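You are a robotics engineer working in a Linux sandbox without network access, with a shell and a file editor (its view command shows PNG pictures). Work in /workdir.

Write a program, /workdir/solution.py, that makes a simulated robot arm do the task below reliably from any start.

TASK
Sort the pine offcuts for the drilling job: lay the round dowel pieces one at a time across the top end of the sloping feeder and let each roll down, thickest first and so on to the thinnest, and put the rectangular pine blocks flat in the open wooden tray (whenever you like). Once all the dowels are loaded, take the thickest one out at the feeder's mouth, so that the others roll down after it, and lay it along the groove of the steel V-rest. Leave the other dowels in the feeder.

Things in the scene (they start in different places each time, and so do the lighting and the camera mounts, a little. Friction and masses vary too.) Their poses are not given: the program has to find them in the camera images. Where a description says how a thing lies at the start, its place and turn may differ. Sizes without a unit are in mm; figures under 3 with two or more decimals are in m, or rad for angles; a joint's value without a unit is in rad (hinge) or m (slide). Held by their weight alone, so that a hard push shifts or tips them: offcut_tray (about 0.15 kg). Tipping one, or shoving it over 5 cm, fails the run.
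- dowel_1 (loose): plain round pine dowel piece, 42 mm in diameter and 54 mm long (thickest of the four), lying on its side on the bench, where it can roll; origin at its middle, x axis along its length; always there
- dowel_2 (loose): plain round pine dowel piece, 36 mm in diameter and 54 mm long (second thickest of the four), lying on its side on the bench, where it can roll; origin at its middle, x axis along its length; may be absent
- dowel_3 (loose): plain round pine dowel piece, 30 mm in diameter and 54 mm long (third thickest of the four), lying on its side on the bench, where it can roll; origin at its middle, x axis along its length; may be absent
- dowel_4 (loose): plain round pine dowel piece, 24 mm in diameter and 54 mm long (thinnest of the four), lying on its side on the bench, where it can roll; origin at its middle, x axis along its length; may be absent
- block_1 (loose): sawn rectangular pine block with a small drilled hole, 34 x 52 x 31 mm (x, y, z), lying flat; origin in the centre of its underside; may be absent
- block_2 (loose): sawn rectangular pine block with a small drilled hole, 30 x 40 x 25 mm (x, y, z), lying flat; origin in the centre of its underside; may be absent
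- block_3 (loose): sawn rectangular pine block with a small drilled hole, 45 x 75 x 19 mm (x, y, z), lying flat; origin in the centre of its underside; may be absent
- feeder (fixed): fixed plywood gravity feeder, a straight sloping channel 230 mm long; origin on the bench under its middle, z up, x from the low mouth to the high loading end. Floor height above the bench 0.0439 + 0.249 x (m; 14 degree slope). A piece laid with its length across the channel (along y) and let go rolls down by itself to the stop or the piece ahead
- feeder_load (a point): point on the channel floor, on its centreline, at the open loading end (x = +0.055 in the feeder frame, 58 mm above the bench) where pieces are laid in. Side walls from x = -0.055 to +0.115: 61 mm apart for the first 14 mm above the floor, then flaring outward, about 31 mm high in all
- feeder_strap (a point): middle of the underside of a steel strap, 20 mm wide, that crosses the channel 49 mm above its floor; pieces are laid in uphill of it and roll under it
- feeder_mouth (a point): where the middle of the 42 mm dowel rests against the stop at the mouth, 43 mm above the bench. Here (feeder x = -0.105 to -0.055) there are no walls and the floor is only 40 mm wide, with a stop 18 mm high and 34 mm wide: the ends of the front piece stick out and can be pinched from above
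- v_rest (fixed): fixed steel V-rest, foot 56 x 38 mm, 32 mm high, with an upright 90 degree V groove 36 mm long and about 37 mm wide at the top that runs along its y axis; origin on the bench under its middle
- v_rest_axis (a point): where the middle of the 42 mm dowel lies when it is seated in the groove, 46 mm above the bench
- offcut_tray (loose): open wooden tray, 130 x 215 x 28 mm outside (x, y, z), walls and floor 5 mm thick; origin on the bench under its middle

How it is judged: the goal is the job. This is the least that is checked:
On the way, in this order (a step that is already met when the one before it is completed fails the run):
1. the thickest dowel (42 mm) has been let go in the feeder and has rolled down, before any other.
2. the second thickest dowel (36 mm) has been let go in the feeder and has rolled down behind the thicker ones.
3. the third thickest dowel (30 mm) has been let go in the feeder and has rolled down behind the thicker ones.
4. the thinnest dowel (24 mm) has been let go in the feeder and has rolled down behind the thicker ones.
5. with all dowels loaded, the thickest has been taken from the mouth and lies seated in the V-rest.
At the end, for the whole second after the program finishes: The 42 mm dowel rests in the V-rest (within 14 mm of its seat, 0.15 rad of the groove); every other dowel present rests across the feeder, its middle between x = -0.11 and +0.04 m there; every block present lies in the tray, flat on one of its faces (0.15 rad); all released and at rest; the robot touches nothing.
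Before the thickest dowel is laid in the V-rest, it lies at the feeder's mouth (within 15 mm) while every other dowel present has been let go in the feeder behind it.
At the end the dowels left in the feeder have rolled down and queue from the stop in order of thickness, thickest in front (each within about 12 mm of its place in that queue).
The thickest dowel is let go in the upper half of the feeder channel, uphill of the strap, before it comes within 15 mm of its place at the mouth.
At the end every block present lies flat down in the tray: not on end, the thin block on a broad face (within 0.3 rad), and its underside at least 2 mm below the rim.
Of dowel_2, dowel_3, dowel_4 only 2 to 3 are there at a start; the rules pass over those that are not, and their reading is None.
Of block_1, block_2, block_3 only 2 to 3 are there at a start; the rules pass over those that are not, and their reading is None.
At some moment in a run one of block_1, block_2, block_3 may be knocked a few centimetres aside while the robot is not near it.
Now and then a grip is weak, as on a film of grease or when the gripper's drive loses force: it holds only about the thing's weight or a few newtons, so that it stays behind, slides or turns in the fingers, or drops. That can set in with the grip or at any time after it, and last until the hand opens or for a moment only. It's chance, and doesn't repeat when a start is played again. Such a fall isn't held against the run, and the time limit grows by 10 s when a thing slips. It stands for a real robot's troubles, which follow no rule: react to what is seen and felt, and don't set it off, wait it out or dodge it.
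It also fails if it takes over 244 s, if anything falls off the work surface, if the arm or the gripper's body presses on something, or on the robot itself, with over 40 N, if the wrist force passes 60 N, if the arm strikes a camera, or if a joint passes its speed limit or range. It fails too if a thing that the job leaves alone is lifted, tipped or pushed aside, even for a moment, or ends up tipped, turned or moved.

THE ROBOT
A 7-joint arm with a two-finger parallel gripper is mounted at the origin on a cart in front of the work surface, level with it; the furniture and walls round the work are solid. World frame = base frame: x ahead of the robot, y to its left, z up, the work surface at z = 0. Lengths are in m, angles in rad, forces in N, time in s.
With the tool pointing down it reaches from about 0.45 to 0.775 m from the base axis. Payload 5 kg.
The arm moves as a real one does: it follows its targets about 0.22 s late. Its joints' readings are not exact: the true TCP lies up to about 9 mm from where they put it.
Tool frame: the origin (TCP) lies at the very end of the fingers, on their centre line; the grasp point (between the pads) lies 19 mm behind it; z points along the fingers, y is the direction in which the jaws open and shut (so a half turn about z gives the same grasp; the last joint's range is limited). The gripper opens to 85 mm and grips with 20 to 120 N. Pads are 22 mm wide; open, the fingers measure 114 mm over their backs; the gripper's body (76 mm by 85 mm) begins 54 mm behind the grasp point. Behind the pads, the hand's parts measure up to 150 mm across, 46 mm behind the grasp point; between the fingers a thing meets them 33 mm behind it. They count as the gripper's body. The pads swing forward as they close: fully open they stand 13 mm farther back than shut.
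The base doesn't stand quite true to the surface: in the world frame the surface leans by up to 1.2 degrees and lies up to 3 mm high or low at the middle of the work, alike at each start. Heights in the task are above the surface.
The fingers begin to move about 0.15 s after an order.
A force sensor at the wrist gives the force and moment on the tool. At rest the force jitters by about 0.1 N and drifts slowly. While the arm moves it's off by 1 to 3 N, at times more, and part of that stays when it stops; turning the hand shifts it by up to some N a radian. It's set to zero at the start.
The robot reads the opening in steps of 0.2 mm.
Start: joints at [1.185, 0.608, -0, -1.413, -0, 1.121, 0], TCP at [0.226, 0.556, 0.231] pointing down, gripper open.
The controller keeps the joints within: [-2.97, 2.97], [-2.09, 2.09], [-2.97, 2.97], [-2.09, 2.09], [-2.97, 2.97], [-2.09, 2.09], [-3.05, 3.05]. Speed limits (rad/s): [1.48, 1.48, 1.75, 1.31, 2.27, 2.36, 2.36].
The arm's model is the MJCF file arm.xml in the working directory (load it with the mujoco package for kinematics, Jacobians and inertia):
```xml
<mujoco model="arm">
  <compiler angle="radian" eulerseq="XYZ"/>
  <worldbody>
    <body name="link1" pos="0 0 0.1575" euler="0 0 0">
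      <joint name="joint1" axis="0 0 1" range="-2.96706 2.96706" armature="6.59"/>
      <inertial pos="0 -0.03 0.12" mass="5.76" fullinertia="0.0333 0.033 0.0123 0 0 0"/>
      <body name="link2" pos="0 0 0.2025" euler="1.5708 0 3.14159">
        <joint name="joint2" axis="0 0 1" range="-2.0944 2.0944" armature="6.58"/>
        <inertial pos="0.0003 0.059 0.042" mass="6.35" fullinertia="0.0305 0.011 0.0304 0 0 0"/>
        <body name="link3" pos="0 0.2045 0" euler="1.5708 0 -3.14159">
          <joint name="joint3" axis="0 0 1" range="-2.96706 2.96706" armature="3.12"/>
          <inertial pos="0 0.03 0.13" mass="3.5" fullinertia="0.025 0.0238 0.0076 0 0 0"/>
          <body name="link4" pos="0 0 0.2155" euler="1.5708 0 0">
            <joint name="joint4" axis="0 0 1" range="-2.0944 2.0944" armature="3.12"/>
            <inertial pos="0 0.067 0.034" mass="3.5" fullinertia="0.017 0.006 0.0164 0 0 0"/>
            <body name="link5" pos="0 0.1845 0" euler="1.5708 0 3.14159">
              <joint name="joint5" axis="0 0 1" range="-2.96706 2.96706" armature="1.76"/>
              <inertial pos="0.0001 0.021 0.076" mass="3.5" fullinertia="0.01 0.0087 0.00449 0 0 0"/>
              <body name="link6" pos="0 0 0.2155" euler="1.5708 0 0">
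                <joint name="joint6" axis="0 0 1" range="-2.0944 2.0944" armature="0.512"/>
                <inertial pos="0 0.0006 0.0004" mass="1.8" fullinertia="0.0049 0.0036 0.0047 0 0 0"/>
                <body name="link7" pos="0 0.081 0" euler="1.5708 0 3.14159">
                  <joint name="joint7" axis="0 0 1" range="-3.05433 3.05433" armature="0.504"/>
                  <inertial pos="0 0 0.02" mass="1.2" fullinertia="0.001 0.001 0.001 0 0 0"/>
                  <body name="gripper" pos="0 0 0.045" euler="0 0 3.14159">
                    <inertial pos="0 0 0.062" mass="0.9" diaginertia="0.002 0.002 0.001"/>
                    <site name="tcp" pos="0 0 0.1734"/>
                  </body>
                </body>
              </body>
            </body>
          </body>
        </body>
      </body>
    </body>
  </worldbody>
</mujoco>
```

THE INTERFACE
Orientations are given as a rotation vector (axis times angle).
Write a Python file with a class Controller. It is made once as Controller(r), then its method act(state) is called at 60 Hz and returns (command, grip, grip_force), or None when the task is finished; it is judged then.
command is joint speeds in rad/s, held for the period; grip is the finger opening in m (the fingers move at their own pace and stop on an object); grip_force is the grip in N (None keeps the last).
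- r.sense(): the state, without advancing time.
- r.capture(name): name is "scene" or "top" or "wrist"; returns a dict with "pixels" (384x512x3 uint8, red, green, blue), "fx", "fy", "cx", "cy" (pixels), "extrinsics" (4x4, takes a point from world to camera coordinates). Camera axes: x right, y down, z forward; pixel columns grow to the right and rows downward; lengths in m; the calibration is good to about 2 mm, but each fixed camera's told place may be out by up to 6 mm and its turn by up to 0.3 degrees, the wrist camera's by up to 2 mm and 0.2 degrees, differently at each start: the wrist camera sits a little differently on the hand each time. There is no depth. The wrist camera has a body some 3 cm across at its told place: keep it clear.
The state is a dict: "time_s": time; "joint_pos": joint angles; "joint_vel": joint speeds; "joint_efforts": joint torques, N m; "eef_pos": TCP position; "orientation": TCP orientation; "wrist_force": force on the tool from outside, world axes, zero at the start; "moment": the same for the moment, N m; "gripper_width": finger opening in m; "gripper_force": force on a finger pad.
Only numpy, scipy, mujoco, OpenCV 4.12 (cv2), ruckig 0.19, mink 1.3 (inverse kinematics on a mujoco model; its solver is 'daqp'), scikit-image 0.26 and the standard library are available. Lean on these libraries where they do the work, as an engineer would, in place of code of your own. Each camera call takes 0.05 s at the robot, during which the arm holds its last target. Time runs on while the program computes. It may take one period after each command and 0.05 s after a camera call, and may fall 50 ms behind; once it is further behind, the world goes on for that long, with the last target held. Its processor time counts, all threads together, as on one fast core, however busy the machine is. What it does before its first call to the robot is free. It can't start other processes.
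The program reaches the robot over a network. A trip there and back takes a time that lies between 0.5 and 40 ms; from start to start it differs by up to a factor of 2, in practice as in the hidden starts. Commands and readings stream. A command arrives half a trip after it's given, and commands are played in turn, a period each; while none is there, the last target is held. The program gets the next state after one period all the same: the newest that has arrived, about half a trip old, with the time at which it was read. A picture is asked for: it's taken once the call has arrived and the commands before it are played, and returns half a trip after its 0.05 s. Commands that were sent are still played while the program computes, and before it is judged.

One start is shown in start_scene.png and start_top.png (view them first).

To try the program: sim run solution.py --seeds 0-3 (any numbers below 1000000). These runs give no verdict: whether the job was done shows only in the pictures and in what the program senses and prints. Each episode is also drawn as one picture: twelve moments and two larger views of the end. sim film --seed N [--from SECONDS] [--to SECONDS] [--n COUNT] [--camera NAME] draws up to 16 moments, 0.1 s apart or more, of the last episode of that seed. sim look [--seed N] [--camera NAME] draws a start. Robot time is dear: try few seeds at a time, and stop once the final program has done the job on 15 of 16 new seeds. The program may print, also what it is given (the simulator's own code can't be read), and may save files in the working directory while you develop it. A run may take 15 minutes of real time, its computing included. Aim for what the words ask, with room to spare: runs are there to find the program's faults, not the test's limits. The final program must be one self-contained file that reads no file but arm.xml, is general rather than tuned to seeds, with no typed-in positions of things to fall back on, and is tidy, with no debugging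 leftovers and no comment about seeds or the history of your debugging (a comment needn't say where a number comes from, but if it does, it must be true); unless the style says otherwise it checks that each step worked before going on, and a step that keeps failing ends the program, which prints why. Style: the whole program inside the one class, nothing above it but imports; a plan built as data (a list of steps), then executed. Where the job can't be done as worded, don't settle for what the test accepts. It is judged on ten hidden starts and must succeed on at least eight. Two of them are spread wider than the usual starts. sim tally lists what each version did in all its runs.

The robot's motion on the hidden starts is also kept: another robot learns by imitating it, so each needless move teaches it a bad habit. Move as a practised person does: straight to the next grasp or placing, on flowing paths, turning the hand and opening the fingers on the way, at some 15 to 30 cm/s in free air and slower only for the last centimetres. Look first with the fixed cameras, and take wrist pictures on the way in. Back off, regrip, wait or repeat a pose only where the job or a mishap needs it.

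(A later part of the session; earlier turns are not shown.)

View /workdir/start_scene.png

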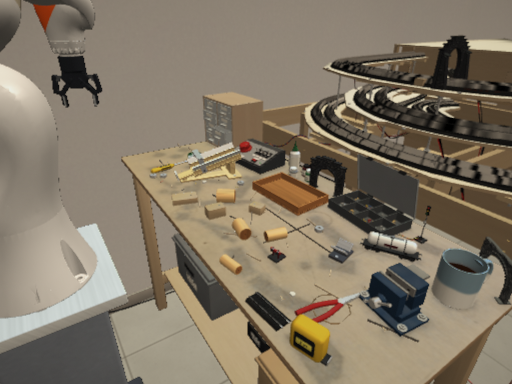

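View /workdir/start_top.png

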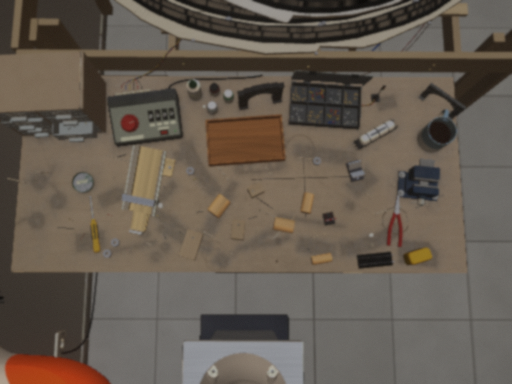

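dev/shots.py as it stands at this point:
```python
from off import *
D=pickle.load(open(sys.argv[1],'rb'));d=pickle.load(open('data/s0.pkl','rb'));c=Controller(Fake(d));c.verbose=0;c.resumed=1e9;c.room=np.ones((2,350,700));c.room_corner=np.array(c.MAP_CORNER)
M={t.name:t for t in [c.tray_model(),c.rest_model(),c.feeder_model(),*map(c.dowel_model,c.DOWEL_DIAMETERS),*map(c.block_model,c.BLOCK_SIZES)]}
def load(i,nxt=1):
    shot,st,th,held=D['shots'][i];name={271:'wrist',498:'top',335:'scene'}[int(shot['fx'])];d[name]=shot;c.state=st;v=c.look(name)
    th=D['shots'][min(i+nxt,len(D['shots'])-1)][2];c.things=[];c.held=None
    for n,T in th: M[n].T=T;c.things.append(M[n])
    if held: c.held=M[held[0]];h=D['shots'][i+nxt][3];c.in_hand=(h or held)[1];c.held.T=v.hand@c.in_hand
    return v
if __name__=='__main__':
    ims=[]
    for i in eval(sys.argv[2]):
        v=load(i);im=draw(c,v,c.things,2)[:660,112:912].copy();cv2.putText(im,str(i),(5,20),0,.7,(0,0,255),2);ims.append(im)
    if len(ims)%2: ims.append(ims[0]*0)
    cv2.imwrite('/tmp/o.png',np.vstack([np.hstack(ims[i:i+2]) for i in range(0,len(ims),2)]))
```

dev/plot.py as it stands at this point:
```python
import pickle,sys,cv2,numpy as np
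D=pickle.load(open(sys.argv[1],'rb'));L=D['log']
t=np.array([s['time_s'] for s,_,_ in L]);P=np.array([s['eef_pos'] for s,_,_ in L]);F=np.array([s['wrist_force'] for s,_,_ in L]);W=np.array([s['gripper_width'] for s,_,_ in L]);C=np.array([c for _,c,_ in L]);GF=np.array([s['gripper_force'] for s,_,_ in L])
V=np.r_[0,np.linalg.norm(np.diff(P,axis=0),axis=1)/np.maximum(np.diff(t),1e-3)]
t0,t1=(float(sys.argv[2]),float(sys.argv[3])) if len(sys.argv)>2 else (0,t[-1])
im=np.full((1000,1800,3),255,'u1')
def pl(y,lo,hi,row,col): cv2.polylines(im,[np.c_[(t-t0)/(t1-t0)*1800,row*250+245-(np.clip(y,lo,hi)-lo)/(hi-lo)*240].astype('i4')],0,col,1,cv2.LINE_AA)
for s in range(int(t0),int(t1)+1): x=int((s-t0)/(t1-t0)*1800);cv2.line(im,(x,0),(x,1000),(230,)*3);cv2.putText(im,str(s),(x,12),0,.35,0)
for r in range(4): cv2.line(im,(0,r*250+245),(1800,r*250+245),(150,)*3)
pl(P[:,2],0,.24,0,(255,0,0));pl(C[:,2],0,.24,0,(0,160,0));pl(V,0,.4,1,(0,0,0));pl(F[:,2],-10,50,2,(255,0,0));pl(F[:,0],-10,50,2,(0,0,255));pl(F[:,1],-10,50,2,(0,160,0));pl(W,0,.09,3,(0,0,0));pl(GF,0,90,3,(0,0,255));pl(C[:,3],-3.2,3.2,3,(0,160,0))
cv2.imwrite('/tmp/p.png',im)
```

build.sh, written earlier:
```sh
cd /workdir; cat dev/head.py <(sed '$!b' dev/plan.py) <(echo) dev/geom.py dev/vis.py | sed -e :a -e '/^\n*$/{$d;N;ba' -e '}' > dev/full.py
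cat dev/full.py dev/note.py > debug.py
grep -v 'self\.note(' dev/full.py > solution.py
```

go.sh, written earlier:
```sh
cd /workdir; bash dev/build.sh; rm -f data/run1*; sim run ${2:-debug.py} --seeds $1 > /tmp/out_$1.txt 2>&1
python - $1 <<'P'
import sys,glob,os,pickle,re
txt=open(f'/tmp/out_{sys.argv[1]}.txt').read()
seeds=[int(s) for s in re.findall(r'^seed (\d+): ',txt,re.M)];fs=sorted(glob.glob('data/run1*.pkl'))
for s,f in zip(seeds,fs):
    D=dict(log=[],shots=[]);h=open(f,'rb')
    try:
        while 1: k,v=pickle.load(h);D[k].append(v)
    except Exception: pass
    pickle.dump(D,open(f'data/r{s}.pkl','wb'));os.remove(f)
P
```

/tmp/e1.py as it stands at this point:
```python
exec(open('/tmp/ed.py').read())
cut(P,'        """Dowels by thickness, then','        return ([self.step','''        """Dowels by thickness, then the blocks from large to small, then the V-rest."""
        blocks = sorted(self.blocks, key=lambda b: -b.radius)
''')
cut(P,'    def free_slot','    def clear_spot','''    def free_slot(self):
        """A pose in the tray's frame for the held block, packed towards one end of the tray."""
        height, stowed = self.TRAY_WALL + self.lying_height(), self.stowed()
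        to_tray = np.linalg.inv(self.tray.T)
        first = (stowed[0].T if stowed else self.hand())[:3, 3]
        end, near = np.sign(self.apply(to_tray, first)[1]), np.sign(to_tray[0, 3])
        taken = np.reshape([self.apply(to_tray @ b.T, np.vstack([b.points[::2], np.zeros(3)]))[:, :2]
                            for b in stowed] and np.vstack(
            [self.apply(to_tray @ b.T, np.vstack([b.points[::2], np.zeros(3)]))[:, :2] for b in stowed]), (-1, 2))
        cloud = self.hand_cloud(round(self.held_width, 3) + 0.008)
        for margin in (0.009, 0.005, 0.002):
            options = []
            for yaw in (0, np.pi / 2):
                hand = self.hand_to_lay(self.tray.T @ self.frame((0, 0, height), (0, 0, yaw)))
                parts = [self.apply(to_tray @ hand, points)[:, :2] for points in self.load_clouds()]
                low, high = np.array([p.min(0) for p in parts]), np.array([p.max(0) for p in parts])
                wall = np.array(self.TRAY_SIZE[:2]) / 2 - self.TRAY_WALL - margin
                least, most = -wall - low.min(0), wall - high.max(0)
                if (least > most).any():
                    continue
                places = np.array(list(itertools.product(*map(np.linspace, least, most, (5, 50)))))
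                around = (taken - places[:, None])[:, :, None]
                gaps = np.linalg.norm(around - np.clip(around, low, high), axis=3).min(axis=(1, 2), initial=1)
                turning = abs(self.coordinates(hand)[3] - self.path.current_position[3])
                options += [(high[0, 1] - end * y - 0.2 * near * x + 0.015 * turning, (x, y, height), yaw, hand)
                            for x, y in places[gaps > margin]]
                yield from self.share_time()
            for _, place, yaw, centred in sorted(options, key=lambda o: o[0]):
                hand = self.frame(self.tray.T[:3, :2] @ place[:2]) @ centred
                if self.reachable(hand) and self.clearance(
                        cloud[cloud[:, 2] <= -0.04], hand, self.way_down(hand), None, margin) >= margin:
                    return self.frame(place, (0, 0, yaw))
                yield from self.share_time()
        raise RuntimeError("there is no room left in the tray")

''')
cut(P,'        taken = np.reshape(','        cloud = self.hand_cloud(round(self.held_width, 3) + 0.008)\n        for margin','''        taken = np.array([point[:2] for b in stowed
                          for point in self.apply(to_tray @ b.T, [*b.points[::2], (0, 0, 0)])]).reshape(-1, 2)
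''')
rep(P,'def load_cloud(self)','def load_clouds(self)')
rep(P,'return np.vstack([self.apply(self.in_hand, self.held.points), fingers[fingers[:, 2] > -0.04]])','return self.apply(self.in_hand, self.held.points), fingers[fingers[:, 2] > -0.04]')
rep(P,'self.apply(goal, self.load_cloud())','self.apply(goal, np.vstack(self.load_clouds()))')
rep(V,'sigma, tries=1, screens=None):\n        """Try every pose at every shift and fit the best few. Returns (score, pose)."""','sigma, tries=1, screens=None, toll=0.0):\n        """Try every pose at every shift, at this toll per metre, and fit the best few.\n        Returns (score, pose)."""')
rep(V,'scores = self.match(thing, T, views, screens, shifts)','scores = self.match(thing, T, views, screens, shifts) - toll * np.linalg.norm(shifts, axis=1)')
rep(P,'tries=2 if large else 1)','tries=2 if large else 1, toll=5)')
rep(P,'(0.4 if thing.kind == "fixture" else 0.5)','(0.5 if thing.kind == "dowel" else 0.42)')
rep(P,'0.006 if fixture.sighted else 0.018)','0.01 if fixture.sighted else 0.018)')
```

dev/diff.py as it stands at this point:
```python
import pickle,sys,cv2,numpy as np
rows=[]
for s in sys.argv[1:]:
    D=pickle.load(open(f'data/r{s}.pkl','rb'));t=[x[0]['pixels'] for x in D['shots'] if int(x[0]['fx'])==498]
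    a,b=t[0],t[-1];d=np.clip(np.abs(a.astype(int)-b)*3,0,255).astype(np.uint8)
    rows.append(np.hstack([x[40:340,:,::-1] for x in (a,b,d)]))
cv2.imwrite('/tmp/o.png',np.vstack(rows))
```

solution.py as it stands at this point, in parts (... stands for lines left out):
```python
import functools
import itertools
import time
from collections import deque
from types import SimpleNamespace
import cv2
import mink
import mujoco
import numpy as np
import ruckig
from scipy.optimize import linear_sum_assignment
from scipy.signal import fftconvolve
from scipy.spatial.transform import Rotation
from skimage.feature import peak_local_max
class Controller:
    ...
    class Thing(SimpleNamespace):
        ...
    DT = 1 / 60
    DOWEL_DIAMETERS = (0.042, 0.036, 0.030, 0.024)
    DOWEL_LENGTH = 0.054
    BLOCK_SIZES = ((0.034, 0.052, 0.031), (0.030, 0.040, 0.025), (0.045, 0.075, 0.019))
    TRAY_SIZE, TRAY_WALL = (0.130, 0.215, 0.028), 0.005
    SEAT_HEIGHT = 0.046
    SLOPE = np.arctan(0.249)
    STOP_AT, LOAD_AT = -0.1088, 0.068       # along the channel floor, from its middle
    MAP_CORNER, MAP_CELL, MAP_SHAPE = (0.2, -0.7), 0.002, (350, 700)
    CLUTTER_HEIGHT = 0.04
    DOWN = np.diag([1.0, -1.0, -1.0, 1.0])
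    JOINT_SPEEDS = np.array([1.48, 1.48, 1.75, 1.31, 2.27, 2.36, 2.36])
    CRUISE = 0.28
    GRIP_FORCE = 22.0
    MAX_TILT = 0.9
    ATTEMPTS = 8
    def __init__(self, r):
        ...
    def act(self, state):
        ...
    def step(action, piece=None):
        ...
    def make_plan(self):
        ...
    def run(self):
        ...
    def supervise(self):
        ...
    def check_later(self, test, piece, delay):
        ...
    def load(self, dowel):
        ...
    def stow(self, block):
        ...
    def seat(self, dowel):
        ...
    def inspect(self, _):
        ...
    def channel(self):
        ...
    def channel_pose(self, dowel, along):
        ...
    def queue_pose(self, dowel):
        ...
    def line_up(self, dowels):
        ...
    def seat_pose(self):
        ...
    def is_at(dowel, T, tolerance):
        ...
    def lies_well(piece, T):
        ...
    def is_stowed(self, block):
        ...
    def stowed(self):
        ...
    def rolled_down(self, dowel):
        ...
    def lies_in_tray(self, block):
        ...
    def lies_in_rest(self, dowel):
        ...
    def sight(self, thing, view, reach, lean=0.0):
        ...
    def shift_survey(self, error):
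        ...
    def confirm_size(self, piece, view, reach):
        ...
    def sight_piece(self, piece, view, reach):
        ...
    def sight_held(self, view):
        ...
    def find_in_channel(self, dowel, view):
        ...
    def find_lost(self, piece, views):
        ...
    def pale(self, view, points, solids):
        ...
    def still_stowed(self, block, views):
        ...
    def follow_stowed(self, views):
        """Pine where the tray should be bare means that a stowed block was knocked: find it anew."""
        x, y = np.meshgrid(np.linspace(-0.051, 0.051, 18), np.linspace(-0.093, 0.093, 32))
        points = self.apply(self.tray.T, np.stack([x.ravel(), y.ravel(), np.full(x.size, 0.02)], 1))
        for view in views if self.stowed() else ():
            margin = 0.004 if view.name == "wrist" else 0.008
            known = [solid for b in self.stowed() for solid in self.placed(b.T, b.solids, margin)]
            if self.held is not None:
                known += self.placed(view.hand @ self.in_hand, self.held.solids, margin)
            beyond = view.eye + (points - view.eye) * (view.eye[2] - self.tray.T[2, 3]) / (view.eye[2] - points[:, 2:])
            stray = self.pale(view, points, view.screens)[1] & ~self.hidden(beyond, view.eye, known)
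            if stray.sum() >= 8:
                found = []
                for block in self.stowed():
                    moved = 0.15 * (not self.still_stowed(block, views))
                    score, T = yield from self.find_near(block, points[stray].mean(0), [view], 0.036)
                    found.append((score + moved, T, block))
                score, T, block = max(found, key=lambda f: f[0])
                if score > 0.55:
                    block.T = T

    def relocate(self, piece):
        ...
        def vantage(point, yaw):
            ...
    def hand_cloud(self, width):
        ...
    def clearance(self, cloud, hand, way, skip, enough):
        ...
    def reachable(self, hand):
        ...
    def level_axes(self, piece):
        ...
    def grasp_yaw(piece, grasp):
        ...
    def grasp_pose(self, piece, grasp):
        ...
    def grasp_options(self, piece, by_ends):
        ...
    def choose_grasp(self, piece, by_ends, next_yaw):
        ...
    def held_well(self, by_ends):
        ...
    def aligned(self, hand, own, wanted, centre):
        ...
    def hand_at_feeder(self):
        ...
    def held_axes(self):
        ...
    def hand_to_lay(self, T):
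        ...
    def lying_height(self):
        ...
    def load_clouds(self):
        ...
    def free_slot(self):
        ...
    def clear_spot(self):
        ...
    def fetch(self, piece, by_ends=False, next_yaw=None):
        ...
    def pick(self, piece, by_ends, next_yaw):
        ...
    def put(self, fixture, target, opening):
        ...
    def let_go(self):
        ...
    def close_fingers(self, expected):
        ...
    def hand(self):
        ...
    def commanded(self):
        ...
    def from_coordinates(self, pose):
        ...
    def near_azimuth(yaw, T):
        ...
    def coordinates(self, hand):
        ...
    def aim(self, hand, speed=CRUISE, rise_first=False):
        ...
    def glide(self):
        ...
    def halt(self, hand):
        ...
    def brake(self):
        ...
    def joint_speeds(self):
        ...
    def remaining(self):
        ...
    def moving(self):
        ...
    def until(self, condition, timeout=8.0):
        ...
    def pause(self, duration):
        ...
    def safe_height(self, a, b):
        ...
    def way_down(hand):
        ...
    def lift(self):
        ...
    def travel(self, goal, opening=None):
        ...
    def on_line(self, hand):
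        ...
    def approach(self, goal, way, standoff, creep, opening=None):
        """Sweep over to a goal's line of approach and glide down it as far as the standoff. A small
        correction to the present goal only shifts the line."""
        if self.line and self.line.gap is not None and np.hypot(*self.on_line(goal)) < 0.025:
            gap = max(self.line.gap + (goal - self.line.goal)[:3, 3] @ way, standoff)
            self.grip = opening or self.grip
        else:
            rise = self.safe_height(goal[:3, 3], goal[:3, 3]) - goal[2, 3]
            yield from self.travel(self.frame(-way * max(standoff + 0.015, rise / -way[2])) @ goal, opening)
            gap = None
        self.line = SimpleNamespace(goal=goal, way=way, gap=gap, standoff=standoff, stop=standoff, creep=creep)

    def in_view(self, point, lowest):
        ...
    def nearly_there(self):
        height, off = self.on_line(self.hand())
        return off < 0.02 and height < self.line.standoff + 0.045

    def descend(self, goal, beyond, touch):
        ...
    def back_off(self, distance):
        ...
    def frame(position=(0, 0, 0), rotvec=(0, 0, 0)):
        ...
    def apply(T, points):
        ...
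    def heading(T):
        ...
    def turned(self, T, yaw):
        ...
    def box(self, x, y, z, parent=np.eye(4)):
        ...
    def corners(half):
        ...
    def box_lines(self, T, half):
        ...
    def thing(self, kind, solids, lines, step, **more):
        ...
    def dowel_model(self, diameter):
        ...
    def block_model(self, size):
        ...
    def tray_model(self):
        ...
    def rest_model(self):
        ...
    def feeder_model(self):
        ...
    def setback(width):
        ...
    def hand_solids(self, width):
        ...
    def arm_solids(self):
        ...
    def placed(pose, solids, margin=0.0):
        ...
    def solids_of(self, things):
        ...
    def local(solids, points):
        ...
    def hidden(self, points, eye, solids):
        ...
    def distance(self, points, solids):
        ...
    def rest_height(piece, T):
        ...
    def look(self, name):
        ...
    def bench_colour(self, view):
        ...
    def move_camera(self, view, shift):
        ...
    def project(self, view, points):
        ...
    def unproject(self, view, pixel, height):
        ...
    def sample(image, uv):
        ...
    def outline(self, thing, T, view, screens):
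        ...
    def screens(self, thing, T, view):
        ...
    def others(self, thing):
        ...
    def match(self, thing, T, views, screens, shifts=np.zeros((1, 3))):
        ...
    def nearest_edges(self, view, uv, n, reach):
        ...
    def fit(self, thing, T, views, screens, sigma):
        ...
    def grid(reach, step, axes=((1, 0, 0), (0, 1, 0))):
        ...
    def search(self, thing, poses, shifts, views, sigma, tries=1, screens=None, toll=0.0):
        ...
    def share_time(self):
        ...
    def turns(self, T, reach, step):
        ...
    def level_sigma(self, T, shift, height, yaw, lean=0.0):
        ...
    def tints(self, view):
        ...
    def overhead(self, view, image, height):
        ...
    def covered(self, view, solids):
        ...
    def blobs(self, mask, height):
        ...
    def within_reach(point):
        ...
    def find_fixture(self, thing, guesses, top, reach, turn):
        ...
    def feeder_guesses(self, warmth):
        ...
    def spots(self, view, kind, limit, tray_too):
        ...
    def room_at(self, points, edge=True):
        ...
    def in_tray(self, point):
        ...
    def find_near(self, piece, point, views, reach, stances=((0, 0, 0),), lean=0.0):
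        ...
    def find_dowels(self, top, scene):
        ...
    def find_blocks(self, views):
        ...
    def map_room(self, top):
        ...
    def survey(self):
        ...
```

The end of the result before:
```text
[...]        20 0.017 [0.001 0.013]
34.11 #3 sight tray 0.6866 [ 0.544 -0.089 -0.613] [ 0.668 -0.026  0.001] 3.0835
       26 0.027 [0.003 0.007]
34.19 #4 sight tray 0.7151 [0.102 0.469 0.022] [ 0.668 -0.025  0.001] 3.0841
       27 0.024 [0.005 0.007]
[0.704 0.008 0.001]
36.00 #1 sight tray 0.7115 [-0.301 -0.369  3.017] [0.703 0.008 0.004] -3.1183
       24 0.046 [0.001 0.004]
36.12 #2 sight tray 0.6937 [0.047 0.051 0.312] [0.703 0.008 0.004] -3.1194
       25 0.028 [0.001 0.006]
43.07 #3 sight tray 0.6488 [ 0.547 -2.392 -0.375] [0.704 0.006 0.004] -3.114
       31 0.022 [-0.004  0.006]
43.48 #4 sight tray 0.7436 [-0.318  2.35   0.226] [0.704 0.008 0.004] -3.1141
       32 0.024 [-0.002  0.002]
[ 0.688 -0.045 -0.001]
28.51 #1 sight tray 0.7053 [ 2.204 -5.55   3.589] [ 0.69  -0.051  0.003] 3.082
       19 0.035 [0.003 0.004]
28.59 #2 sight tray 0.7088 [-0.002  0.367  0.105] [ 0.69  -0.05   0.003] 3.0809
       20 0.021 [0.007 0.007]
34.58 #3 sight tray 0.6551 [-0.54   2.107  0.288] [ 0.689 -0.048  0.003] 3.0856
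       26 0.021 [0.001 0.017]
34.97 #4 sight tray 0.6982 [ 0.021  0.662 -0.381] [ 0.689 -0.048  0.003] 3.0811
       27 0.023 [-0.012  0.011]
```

```bash
cd /workdir && cat > /tmp/e2.py <<'E'
exec(open('/tmp/ed.py').read())
rep(P,'''        self.line = SimpleNamespace(goal=goal, way=way, gap=gap, standoff=standoff, stop=standoff, creep=creep)
''','''        self.line = SimpleNamespace(goal=goal, way=way, gap=gap, standoff=standoff, stop=standoff, creep=creep)
        self.line.near = standoff + np.clip(self.on_line(self.hand())[0] - standoff - 0.015, 0.025, 0.045)
''')
rep(P,'height < self.line.standoff + 0.045','height < self.line.near')
rep(P,'''                if score > 0.55:
                    block.T = T''','''                if score > 0.55 and np.linalg.norm((T - block.T)[:2, 3]) > 1.5 * margin:
                    block.T = T''')
E
python /tmp/e2.py
cat > dev/drop.py <<'E'

    _act = act
    def act(self, state):
        out = self._act(state)
        if not hasattr(self, 'dropped'):
            self.dropped, self.t_open, self.t_held = set(), -9, None
            self.rng = np.random.default_rng(int(abs(self.mount[0, 3]) * 1e9) % 100000)
            self.when = {n: self.rng.uniform(0.9, 2.6) for n in ('42 mm dowel', '30 mm dowel', '24 mm dowel', '52 mm block', '75 mm block', 'seat')}
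        t = state['time_s']
        if out is None: return None
        if self.held is None: self.t_held = None
        else:
            self.t_held = self.t_held or t
            key = 'seat' if next(s for s in self.plan if not s.done).action.__name__ == 'seat' else self.held.name
            if key in self.when and key not in self.dropped and t - self.t_held > self.when[key]:
                self.dropped.add(key); self.t_open = t; self.w_open = min(self.held_width + 0.005, 0.085)
                print(f'{t:.2f} DROP {key}', state['eef_pos'])
        if t - self.t_open < 0.3: return out[0], self.w_open, out[2]
        return out
E
echo 'cat debug.py dev/drop.py > debug_drop.py' >> dev/build.sh
cat > dev/f.sh <<'E'
grep -vE "#[0-9]+ (held|sight|size|gripped|widths|tray|feeder|V-rest|step|block) |mm dowel 0|'roll': 0.0, 'pitch': 0.0, 'shift': 0.0|descend 1.[34]|stray .* 0$" /tmp/out_$1.txt
E
bash dev/go.sh 8-10 debug_drop.py; bash dev/f.sh 8-10
```

```text
seed 8: ran (12.69 s, 1.82 s of it while the program computed)
  peaks (forces smoothed over 0.04 s; joint_speed as a share of its limit): {'wrist_N': 8.44, 'joint_speed': 0.71}
  printed:
    7.10 DROP 42 mm dowel [0.555 0.205 0.128]
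    7.6 s, load: the 42 mm dowel slipped out
    8.54 #6 relocate ['wrist'] 0.5817 [0.616 0.312 0.025] [0. 0. 1.]
    10.41 #7 relocate ['wrist'] 0.4684 [0.463 0.259 0.05 ] [-0.  0.  1.]
    10.41 #9 relocate ['scene', 'top'] 0.5273 [0.619 0.285 0.032] [-0.203 -0.019  0.979]
    10.41 #9 grasp None 0.0
    10.4 s, load: there is no room to grasp the 42 mm dowel
    10.41 #9 grasp None 0.0
    10.4 s, load: there is no room to grasp the 42 mm dowel
    10.41 #9 grasp None 0.0
    10.4 s, load: there is no room to grasp the 42 mm dowel
    10.41 #9 grasp None 0.0
    10.4 s, load: there is no room to grasp the 42 mm dowel
    10.41 #9 grasp None 0.0
    10.4 s, load: there is no room to grasp the 42 mm dowel
    10.41 #9 grasp None 0.0
    10.4 s, load: there is no room to grasp the 42 mm dowel
    10.41 #9 grasp None 0.0
    10.4 s, load: there is no room to grasp the 42 mm dowel
    Stopped: this step keeps failing
seed 9: stopped at 44.18 s: the force at the wrist passed 60 N (44.18 s, 1.62 s of it while the program computed)
  peaks (forces smoothed over 0.04 s; joint_speed as a share of its limit): {'wrist_N': 60.7, 'joint_speed': 0.75}
  printed:
    8.78 DROP 42 mm dowel [0.558 0.208 0.128]
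    9.3 s, load: the 42 mm dowel slipped out
    10.59 #6 relocate ['wrist'] 0.7816 [0.432 0.231 0.044] [-0.  0.  1.]
    17.25 #10 descend 0.5442 6.7106
    18.68 #11 rolled 0.5133 [-0.    -0.002  0.   ]
    22.73 DROP 30 mm dowel [0.492 0.065 0.131]
    23.3 s, load: the 30 mm dowel slipped out
    24.27 #15 relocate ['wrist'] 0.7652 [0.521 0.131 0.015] [-0.  0.  1.]
    29.62 #19 descend -1.3326 4.4005
    30.90 #20 rolled 0.7018 [-0.003  0.002 -0.   ]
    34.46 DROP 24 mm dowel [0.563 0.239 0.129]
    35.0 s, load: the 24 mm dowel slipped out
    36.24 #25 relocate ['wrist'] 0.5818 [0.432 0.233 0.06 ] [0.05  0.001 0.999]
    38.02 #26 relocate ['wrist'] 0.6321 [0.527 0.239 0.061] [-0. -0.  1.]
    40.09 #27 wide 0.7582 [ 0.475 -0.009  0.008]
    43.46 DROP 75 mm block [0.628 0.013 0.071]
    44.0 s, stow: the 75 mm block slipped out
seed 10: ran (32.55 s, 1.56 s of it while the program computed)
  peaks (forces smoothed over 0.04 s; joint_speed as a share of its limit): {'wrist_N': 21.42, 'joint_speed': 0.67}
  printed:
    7.34 DROP 42 mm dowel [ 0.539 -0.109  0.127]
    7.9 s, load: the 42 mm dowel slipped out
    9.03 #4 relocate ['wrist'] 0.7822 [ 0.575 -0.029  0.018] [0. 0. 1.]
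    14.93 #8 descend 2.4975 7.2453
    17.75 #10 descend 1.2982 0.8032
    22.37 #12 descend -0.0268 6.9582
    23.65 #13 rolled 0.6644 [-0.    -0.007 -0.   ]
    28.82 DROP 30 mm dowel [0.601 0.297 0.127]
    29.4 s, load: the 30 mm dowel slipped out
    30.58 #18 relocate ['wrist'] 0.6915 [0.511 0.336 0.027] [-0.453  0.048  0.89 ]
    30.58 #18 grasp None 0.0
    30.6 s, load: there is no room to grasp the 30 mm dowel
    30.58 #18 grasp None 0.0
    30.6 s, load: there is no room to grasp the 30 mm dowel
    30.58 #18 grasp None 0.0
    30.6 s, load: there is no room to grasp the 30 mm dowel
    30.58 #18 grasp None 0.0
    30.6 s, load: there is no room to grasp the 30 mm dowel
    30.58 #18 grasp None 0.0
    30.6 s, load: there is no room to grasp the 30 mm dowel
    30.58 #18 grasp None 0.0
    30.6 s, load: there is no room to grasp the 30 mm dowel
    30.58 #18 grasp None 0.0
    30.6 s, load: there is no room to grasp the 30 mm dowel
    Stopped: this step keeps failing
seed 8 drawn, picture: /workdir/pics/film_32_8.png
seed 9 drawn, picture: /workdir/pics/film_32_9.png
seed 10 drawn, picture: /workdir/pics/film_32_10.png
3 run
```

```bash
cd /workdir && export OMP_NUM_THREADS=1; python dev/shots.py data/r8.pkl 6,7 ; cp /tmp/o.png /tmp/a.png;  python dev/shots.py data/r10.pkl 17,18; cp /tmp/o.png /tmp/b.png; python dev/shots.py data/r9.pkl 25,26; python -c "
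import cv2,numpy as np
cv2.imwrite('/tmp/o.png',np.vstack([cv2.imread(f'/tmp/{x}.png') for x in 'abo']))"; python dev/plot.py data/r9.pkl 42 44.2; tail -22 /tmp/out_8-10.txt | head -0; grep -A200 "^seed 9" /tmp/out_8-10.txt | grep -E "^    4[0-4]"
```

View /tmp/o.png

View /tmp/p.png

```text
    40.09 #27 wide 0.7582 [ 0.475 -0.009  0.008]
    40.09 #27 grasp {'axis': 0.0, 'turn': 1.571, 'roll': 0.0, 'pitch': 0.0, 'shift': 0.0, 'width': 0.045, 'opening': 0.067} 0.056
    40.91 #28 sight 75 mm block 0.782 [ 0.233  0.069 -0.682] [ 0.475 -0.009  0.008] -0.1041
    41.67 #28 descend 1.3931 0.0752
    42.06 #28 gripped 0.0447 21.1871 [-2.341 -0.133 10.636]
    43.16 #29 sight tray 0.5338 [2.123 0.885 7.372] [ 0.656 -0.039  0.007] 3.0644
    43.17 #29 held 0.6787 0.6787 [-0.075 -0.    -1.522] [-0.026  0.    -0.003]
    43.46 DROP 75 mm block [0.628 0.013 0.071]
    43.58 #30 sight tray 0.589 [-1.108  0.246 -4.055] [ 0.655 -0.038  0.003] 3.051
    43.59 #30 held 0.8386 0.8386 [-0.22  -0.     1.608] [ 0.011 -0.004  0.   ]
    44.0 s, stow: the 75 mm block slipped out
    44.01 #30 step stow 75 mm block
```

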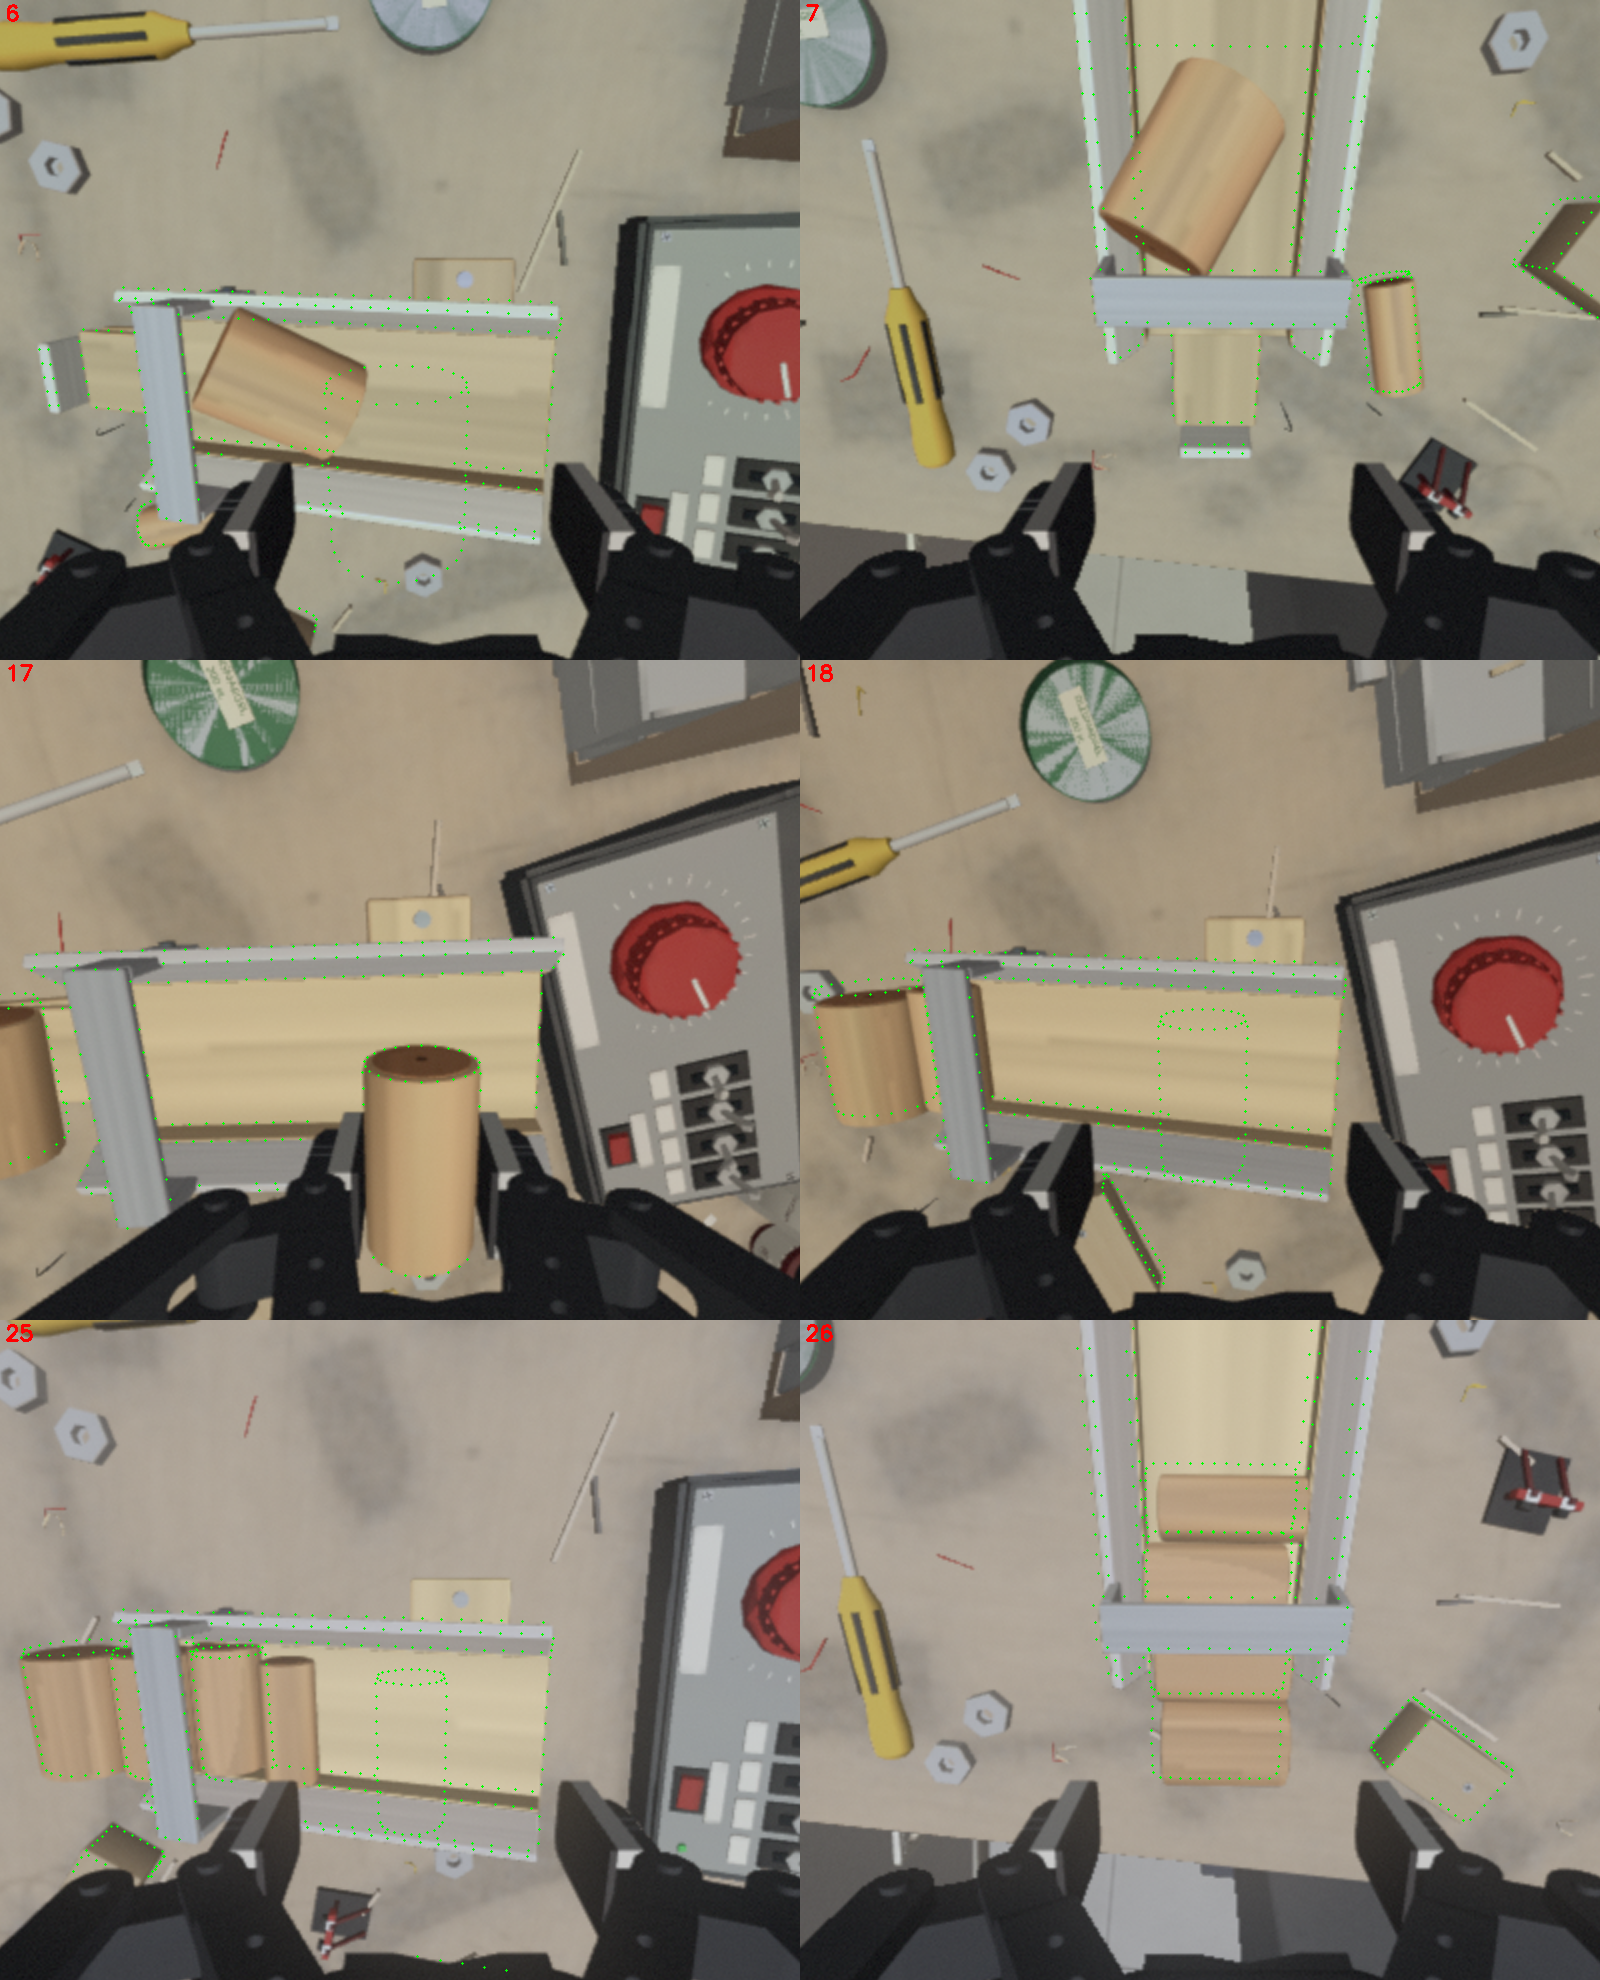

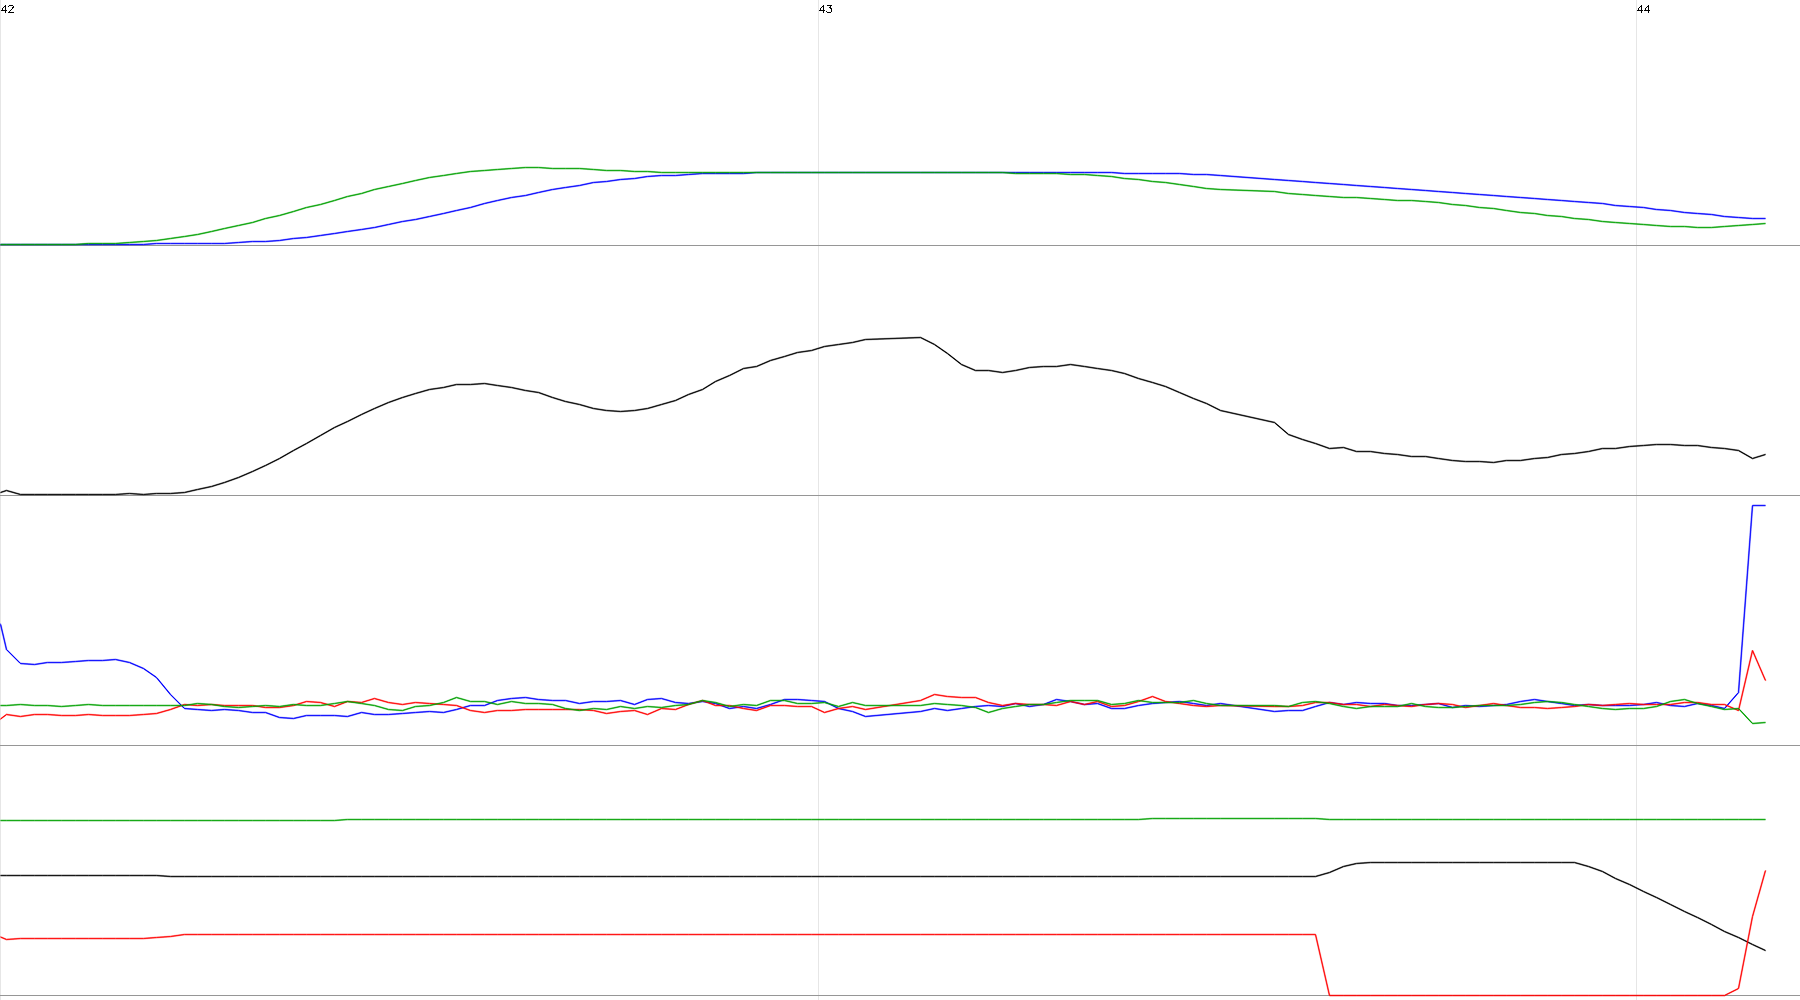

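```bash
cd /workdir && grep -h "slipped" /tmp/out_1-3.txt /tmp/out_4-7.txt; python - <<'E'
import pickle,numpy as np,re
for s,ts in ((2,[float(x) for x in re.findall(r'([\d.]+) s, \w+: the .* slipped',open('/tmp/out_1-3.txt').read())]),(7,[41.2])):
    D=pickle.load(open(f'data/r{s}.pkl','rb'))
    for t in ts:
        print('seed',s,t)
        for st,p,g in D['log']:
            if t-0.75<st['time_s']<t+0.05: print(f"  {st['time_s']:.2f} z{st['eef_pos'][2]*1000:.0f} w{st['gripper_width']*1000:.1f} f{st['gripper_force']:.1f}",end=';')
        print()
E
```

```text
    27.8 s, stow: the 75 mm block slipped out
    50.8 s, seat: the 42 mm dowel slipped out
    41.2 s, stow: the 40 mm block slipped out
seed 2 27.8
  27.06 z75 w29.6 f21.6;  27.07 z75 w29.6 f21.6;  27.09 z74 w29.6 f21.6;  27.11 z74 w29.6 f21.6;  27.12 z74 w29.6 f21.6;  27.14 z74 w29.6 f21.6;  27.16 z73 w29.6 f21.6;  27.18 z72 w29.6 f21.6;  27.19 z72 w29.6 f21.6;  27.21 z71 w29.6 f21.6;  27.27 z67 w29.6 f21.6;  27.29 z65 w29.6 f21.6;  27.31 z64 w29.6 f21.6;  27.32 z63 w29.6 f21.6;  27.34 z62 w29.6 f21.6;  27.36 z61 w29.6 f21.6;  27.38 z60 w29.6 f21.6;  27.39 z59 w29.6 f21.6;  27.41 z57 w29.6 f21.6;  27.43 z56 w29.6 f21.6;  27.44 z55 w29.6 f21.6;  27.46 z54 w29.6 f21.6;  27.48 z53 w29.6 f21.6;  27.49 z52 w29.6 f21.6;  27.51 z50 w29.6 f21.6;  27.52 z49 w29.6 f21.6;  27.54 z48 w29.6 f21.6;  27.56 z47 w29.6 f21.6;  27.57 z46 w29.6 f21.6;  27.59 z44 w29.6 f21.6;  27.61 z43 w29.6 f21.6;  27.62 z42 w29.6 f21.6;  27.64 z40 w29.6 f21.6;  27.66 z39 w29.6 f21.6;  27.68 z38 w29.6 f21.6;  27.69 z36 w29.6 f21.6;  27.71 z35 w29.6 f21.6;  27.73 z34 w29.6 f21.6;  27.74 z33 w29.6 f21.6;  27.76 z31 w29.6 f21.6;  27.77 z30 w29.6 f21.6;  27.79 z29 w29.6 f21.6;  27.81 z28 w29.6 f21.6;  27.82 z27 w29.6 f21.6;  27.84 z26 w29.6 f21.6;
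seed 2 50.8
  50.07 z73 w69.9 f0.0;  50.08 z75 w69.9 f0.0;  50.10 z78 w69.9 f0.0;  50.12 z81 w69.9 f0.0;  50.13 z84 w69.9 f0.0;  50.15 z87 w69.9 f0.0;  50.17 z90 w69.9 f0.0;  50.18 z92 w69.9 f0.0;  50.20 z95 w69.9 f0.0;  50.22 z98 w69.9 f0.0;  50.23 z100 w69.9 f0.0;  50.25 z102 w69.9 f0.0;  50.27 z105 w69.9 f0.0;  50.28 z106 w69.9 f0.0;  50.30 z108 w69.9 f0.0;  50.32 z110 w69.9 f0.0;  50.33 z111 w69.9 f0.0;  50.35 z112 w69.9 f0.0;  50.37 z113 w69.9 f0.0;  50.38 z114 w69.9 f0.0;  50.40 z115 w69.9 f0.0;  50.42 z116 w69.9 f0.0;  50.43 z116 w69.9 f0.0;  50.45 z117 w69.9 f0.0;  50.47 z117 w69.9 f0.0;  50.48 z118 w69.9 f0.0;  50.50 z118 w69.9 f0.0;  50.52 z118 w69.9 f0.0;  50.53 z119 w69.9 f0.0;
seed 7 41.2
  40.46 z4 w29.6 f22.7;  40.48 z4 w29.6 f22.6;  40.49 z4 w29.6 f22.9;  40.51 z4 w29.6 f22.9;  40.62 z4 w29.6 f22.5;  40.64 z4 w29.6 f22.5;  40.66 z4 w29.6 f22.5;  40.67 z4 w29.6 f16.9;  40.69 z4 w29.8 f9.9;  40.71 z4 w29.8 f4.5;  40.73 z4 w30.0 f3.0;  40.74 z4 w30.0 f1.9;  40.76 z4 w30.0 f1.1;  40.77 z4 w30.0 f1.0;  40.79 z4 w30.0 f0.9;  40.81 z4 w30.0 f0.8;  40.92 z9 w30.0 f0.7;  40.94 z10 w30.0 f0.7;  40.96 z11 w30.0 f0.6;  40.98 z11 w30.0 f0.6;  40.99 z12 w30.0 f0.6;  41.01 z13 w30.0 f0.6;  41.02 z14 w30.0 f0.6;  41.14 z26 w30.0 f0.6;  41.16 z28 w29.3 f0.0;  41.17 z29 w27.0 f0.0;  41.19 z30 w24.3 f0.0;  41.21 z32 w21.7 f0.0;  41.23 z33 w19.0 f0.0;  41.24 z35 w16.3 f0.0;
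```

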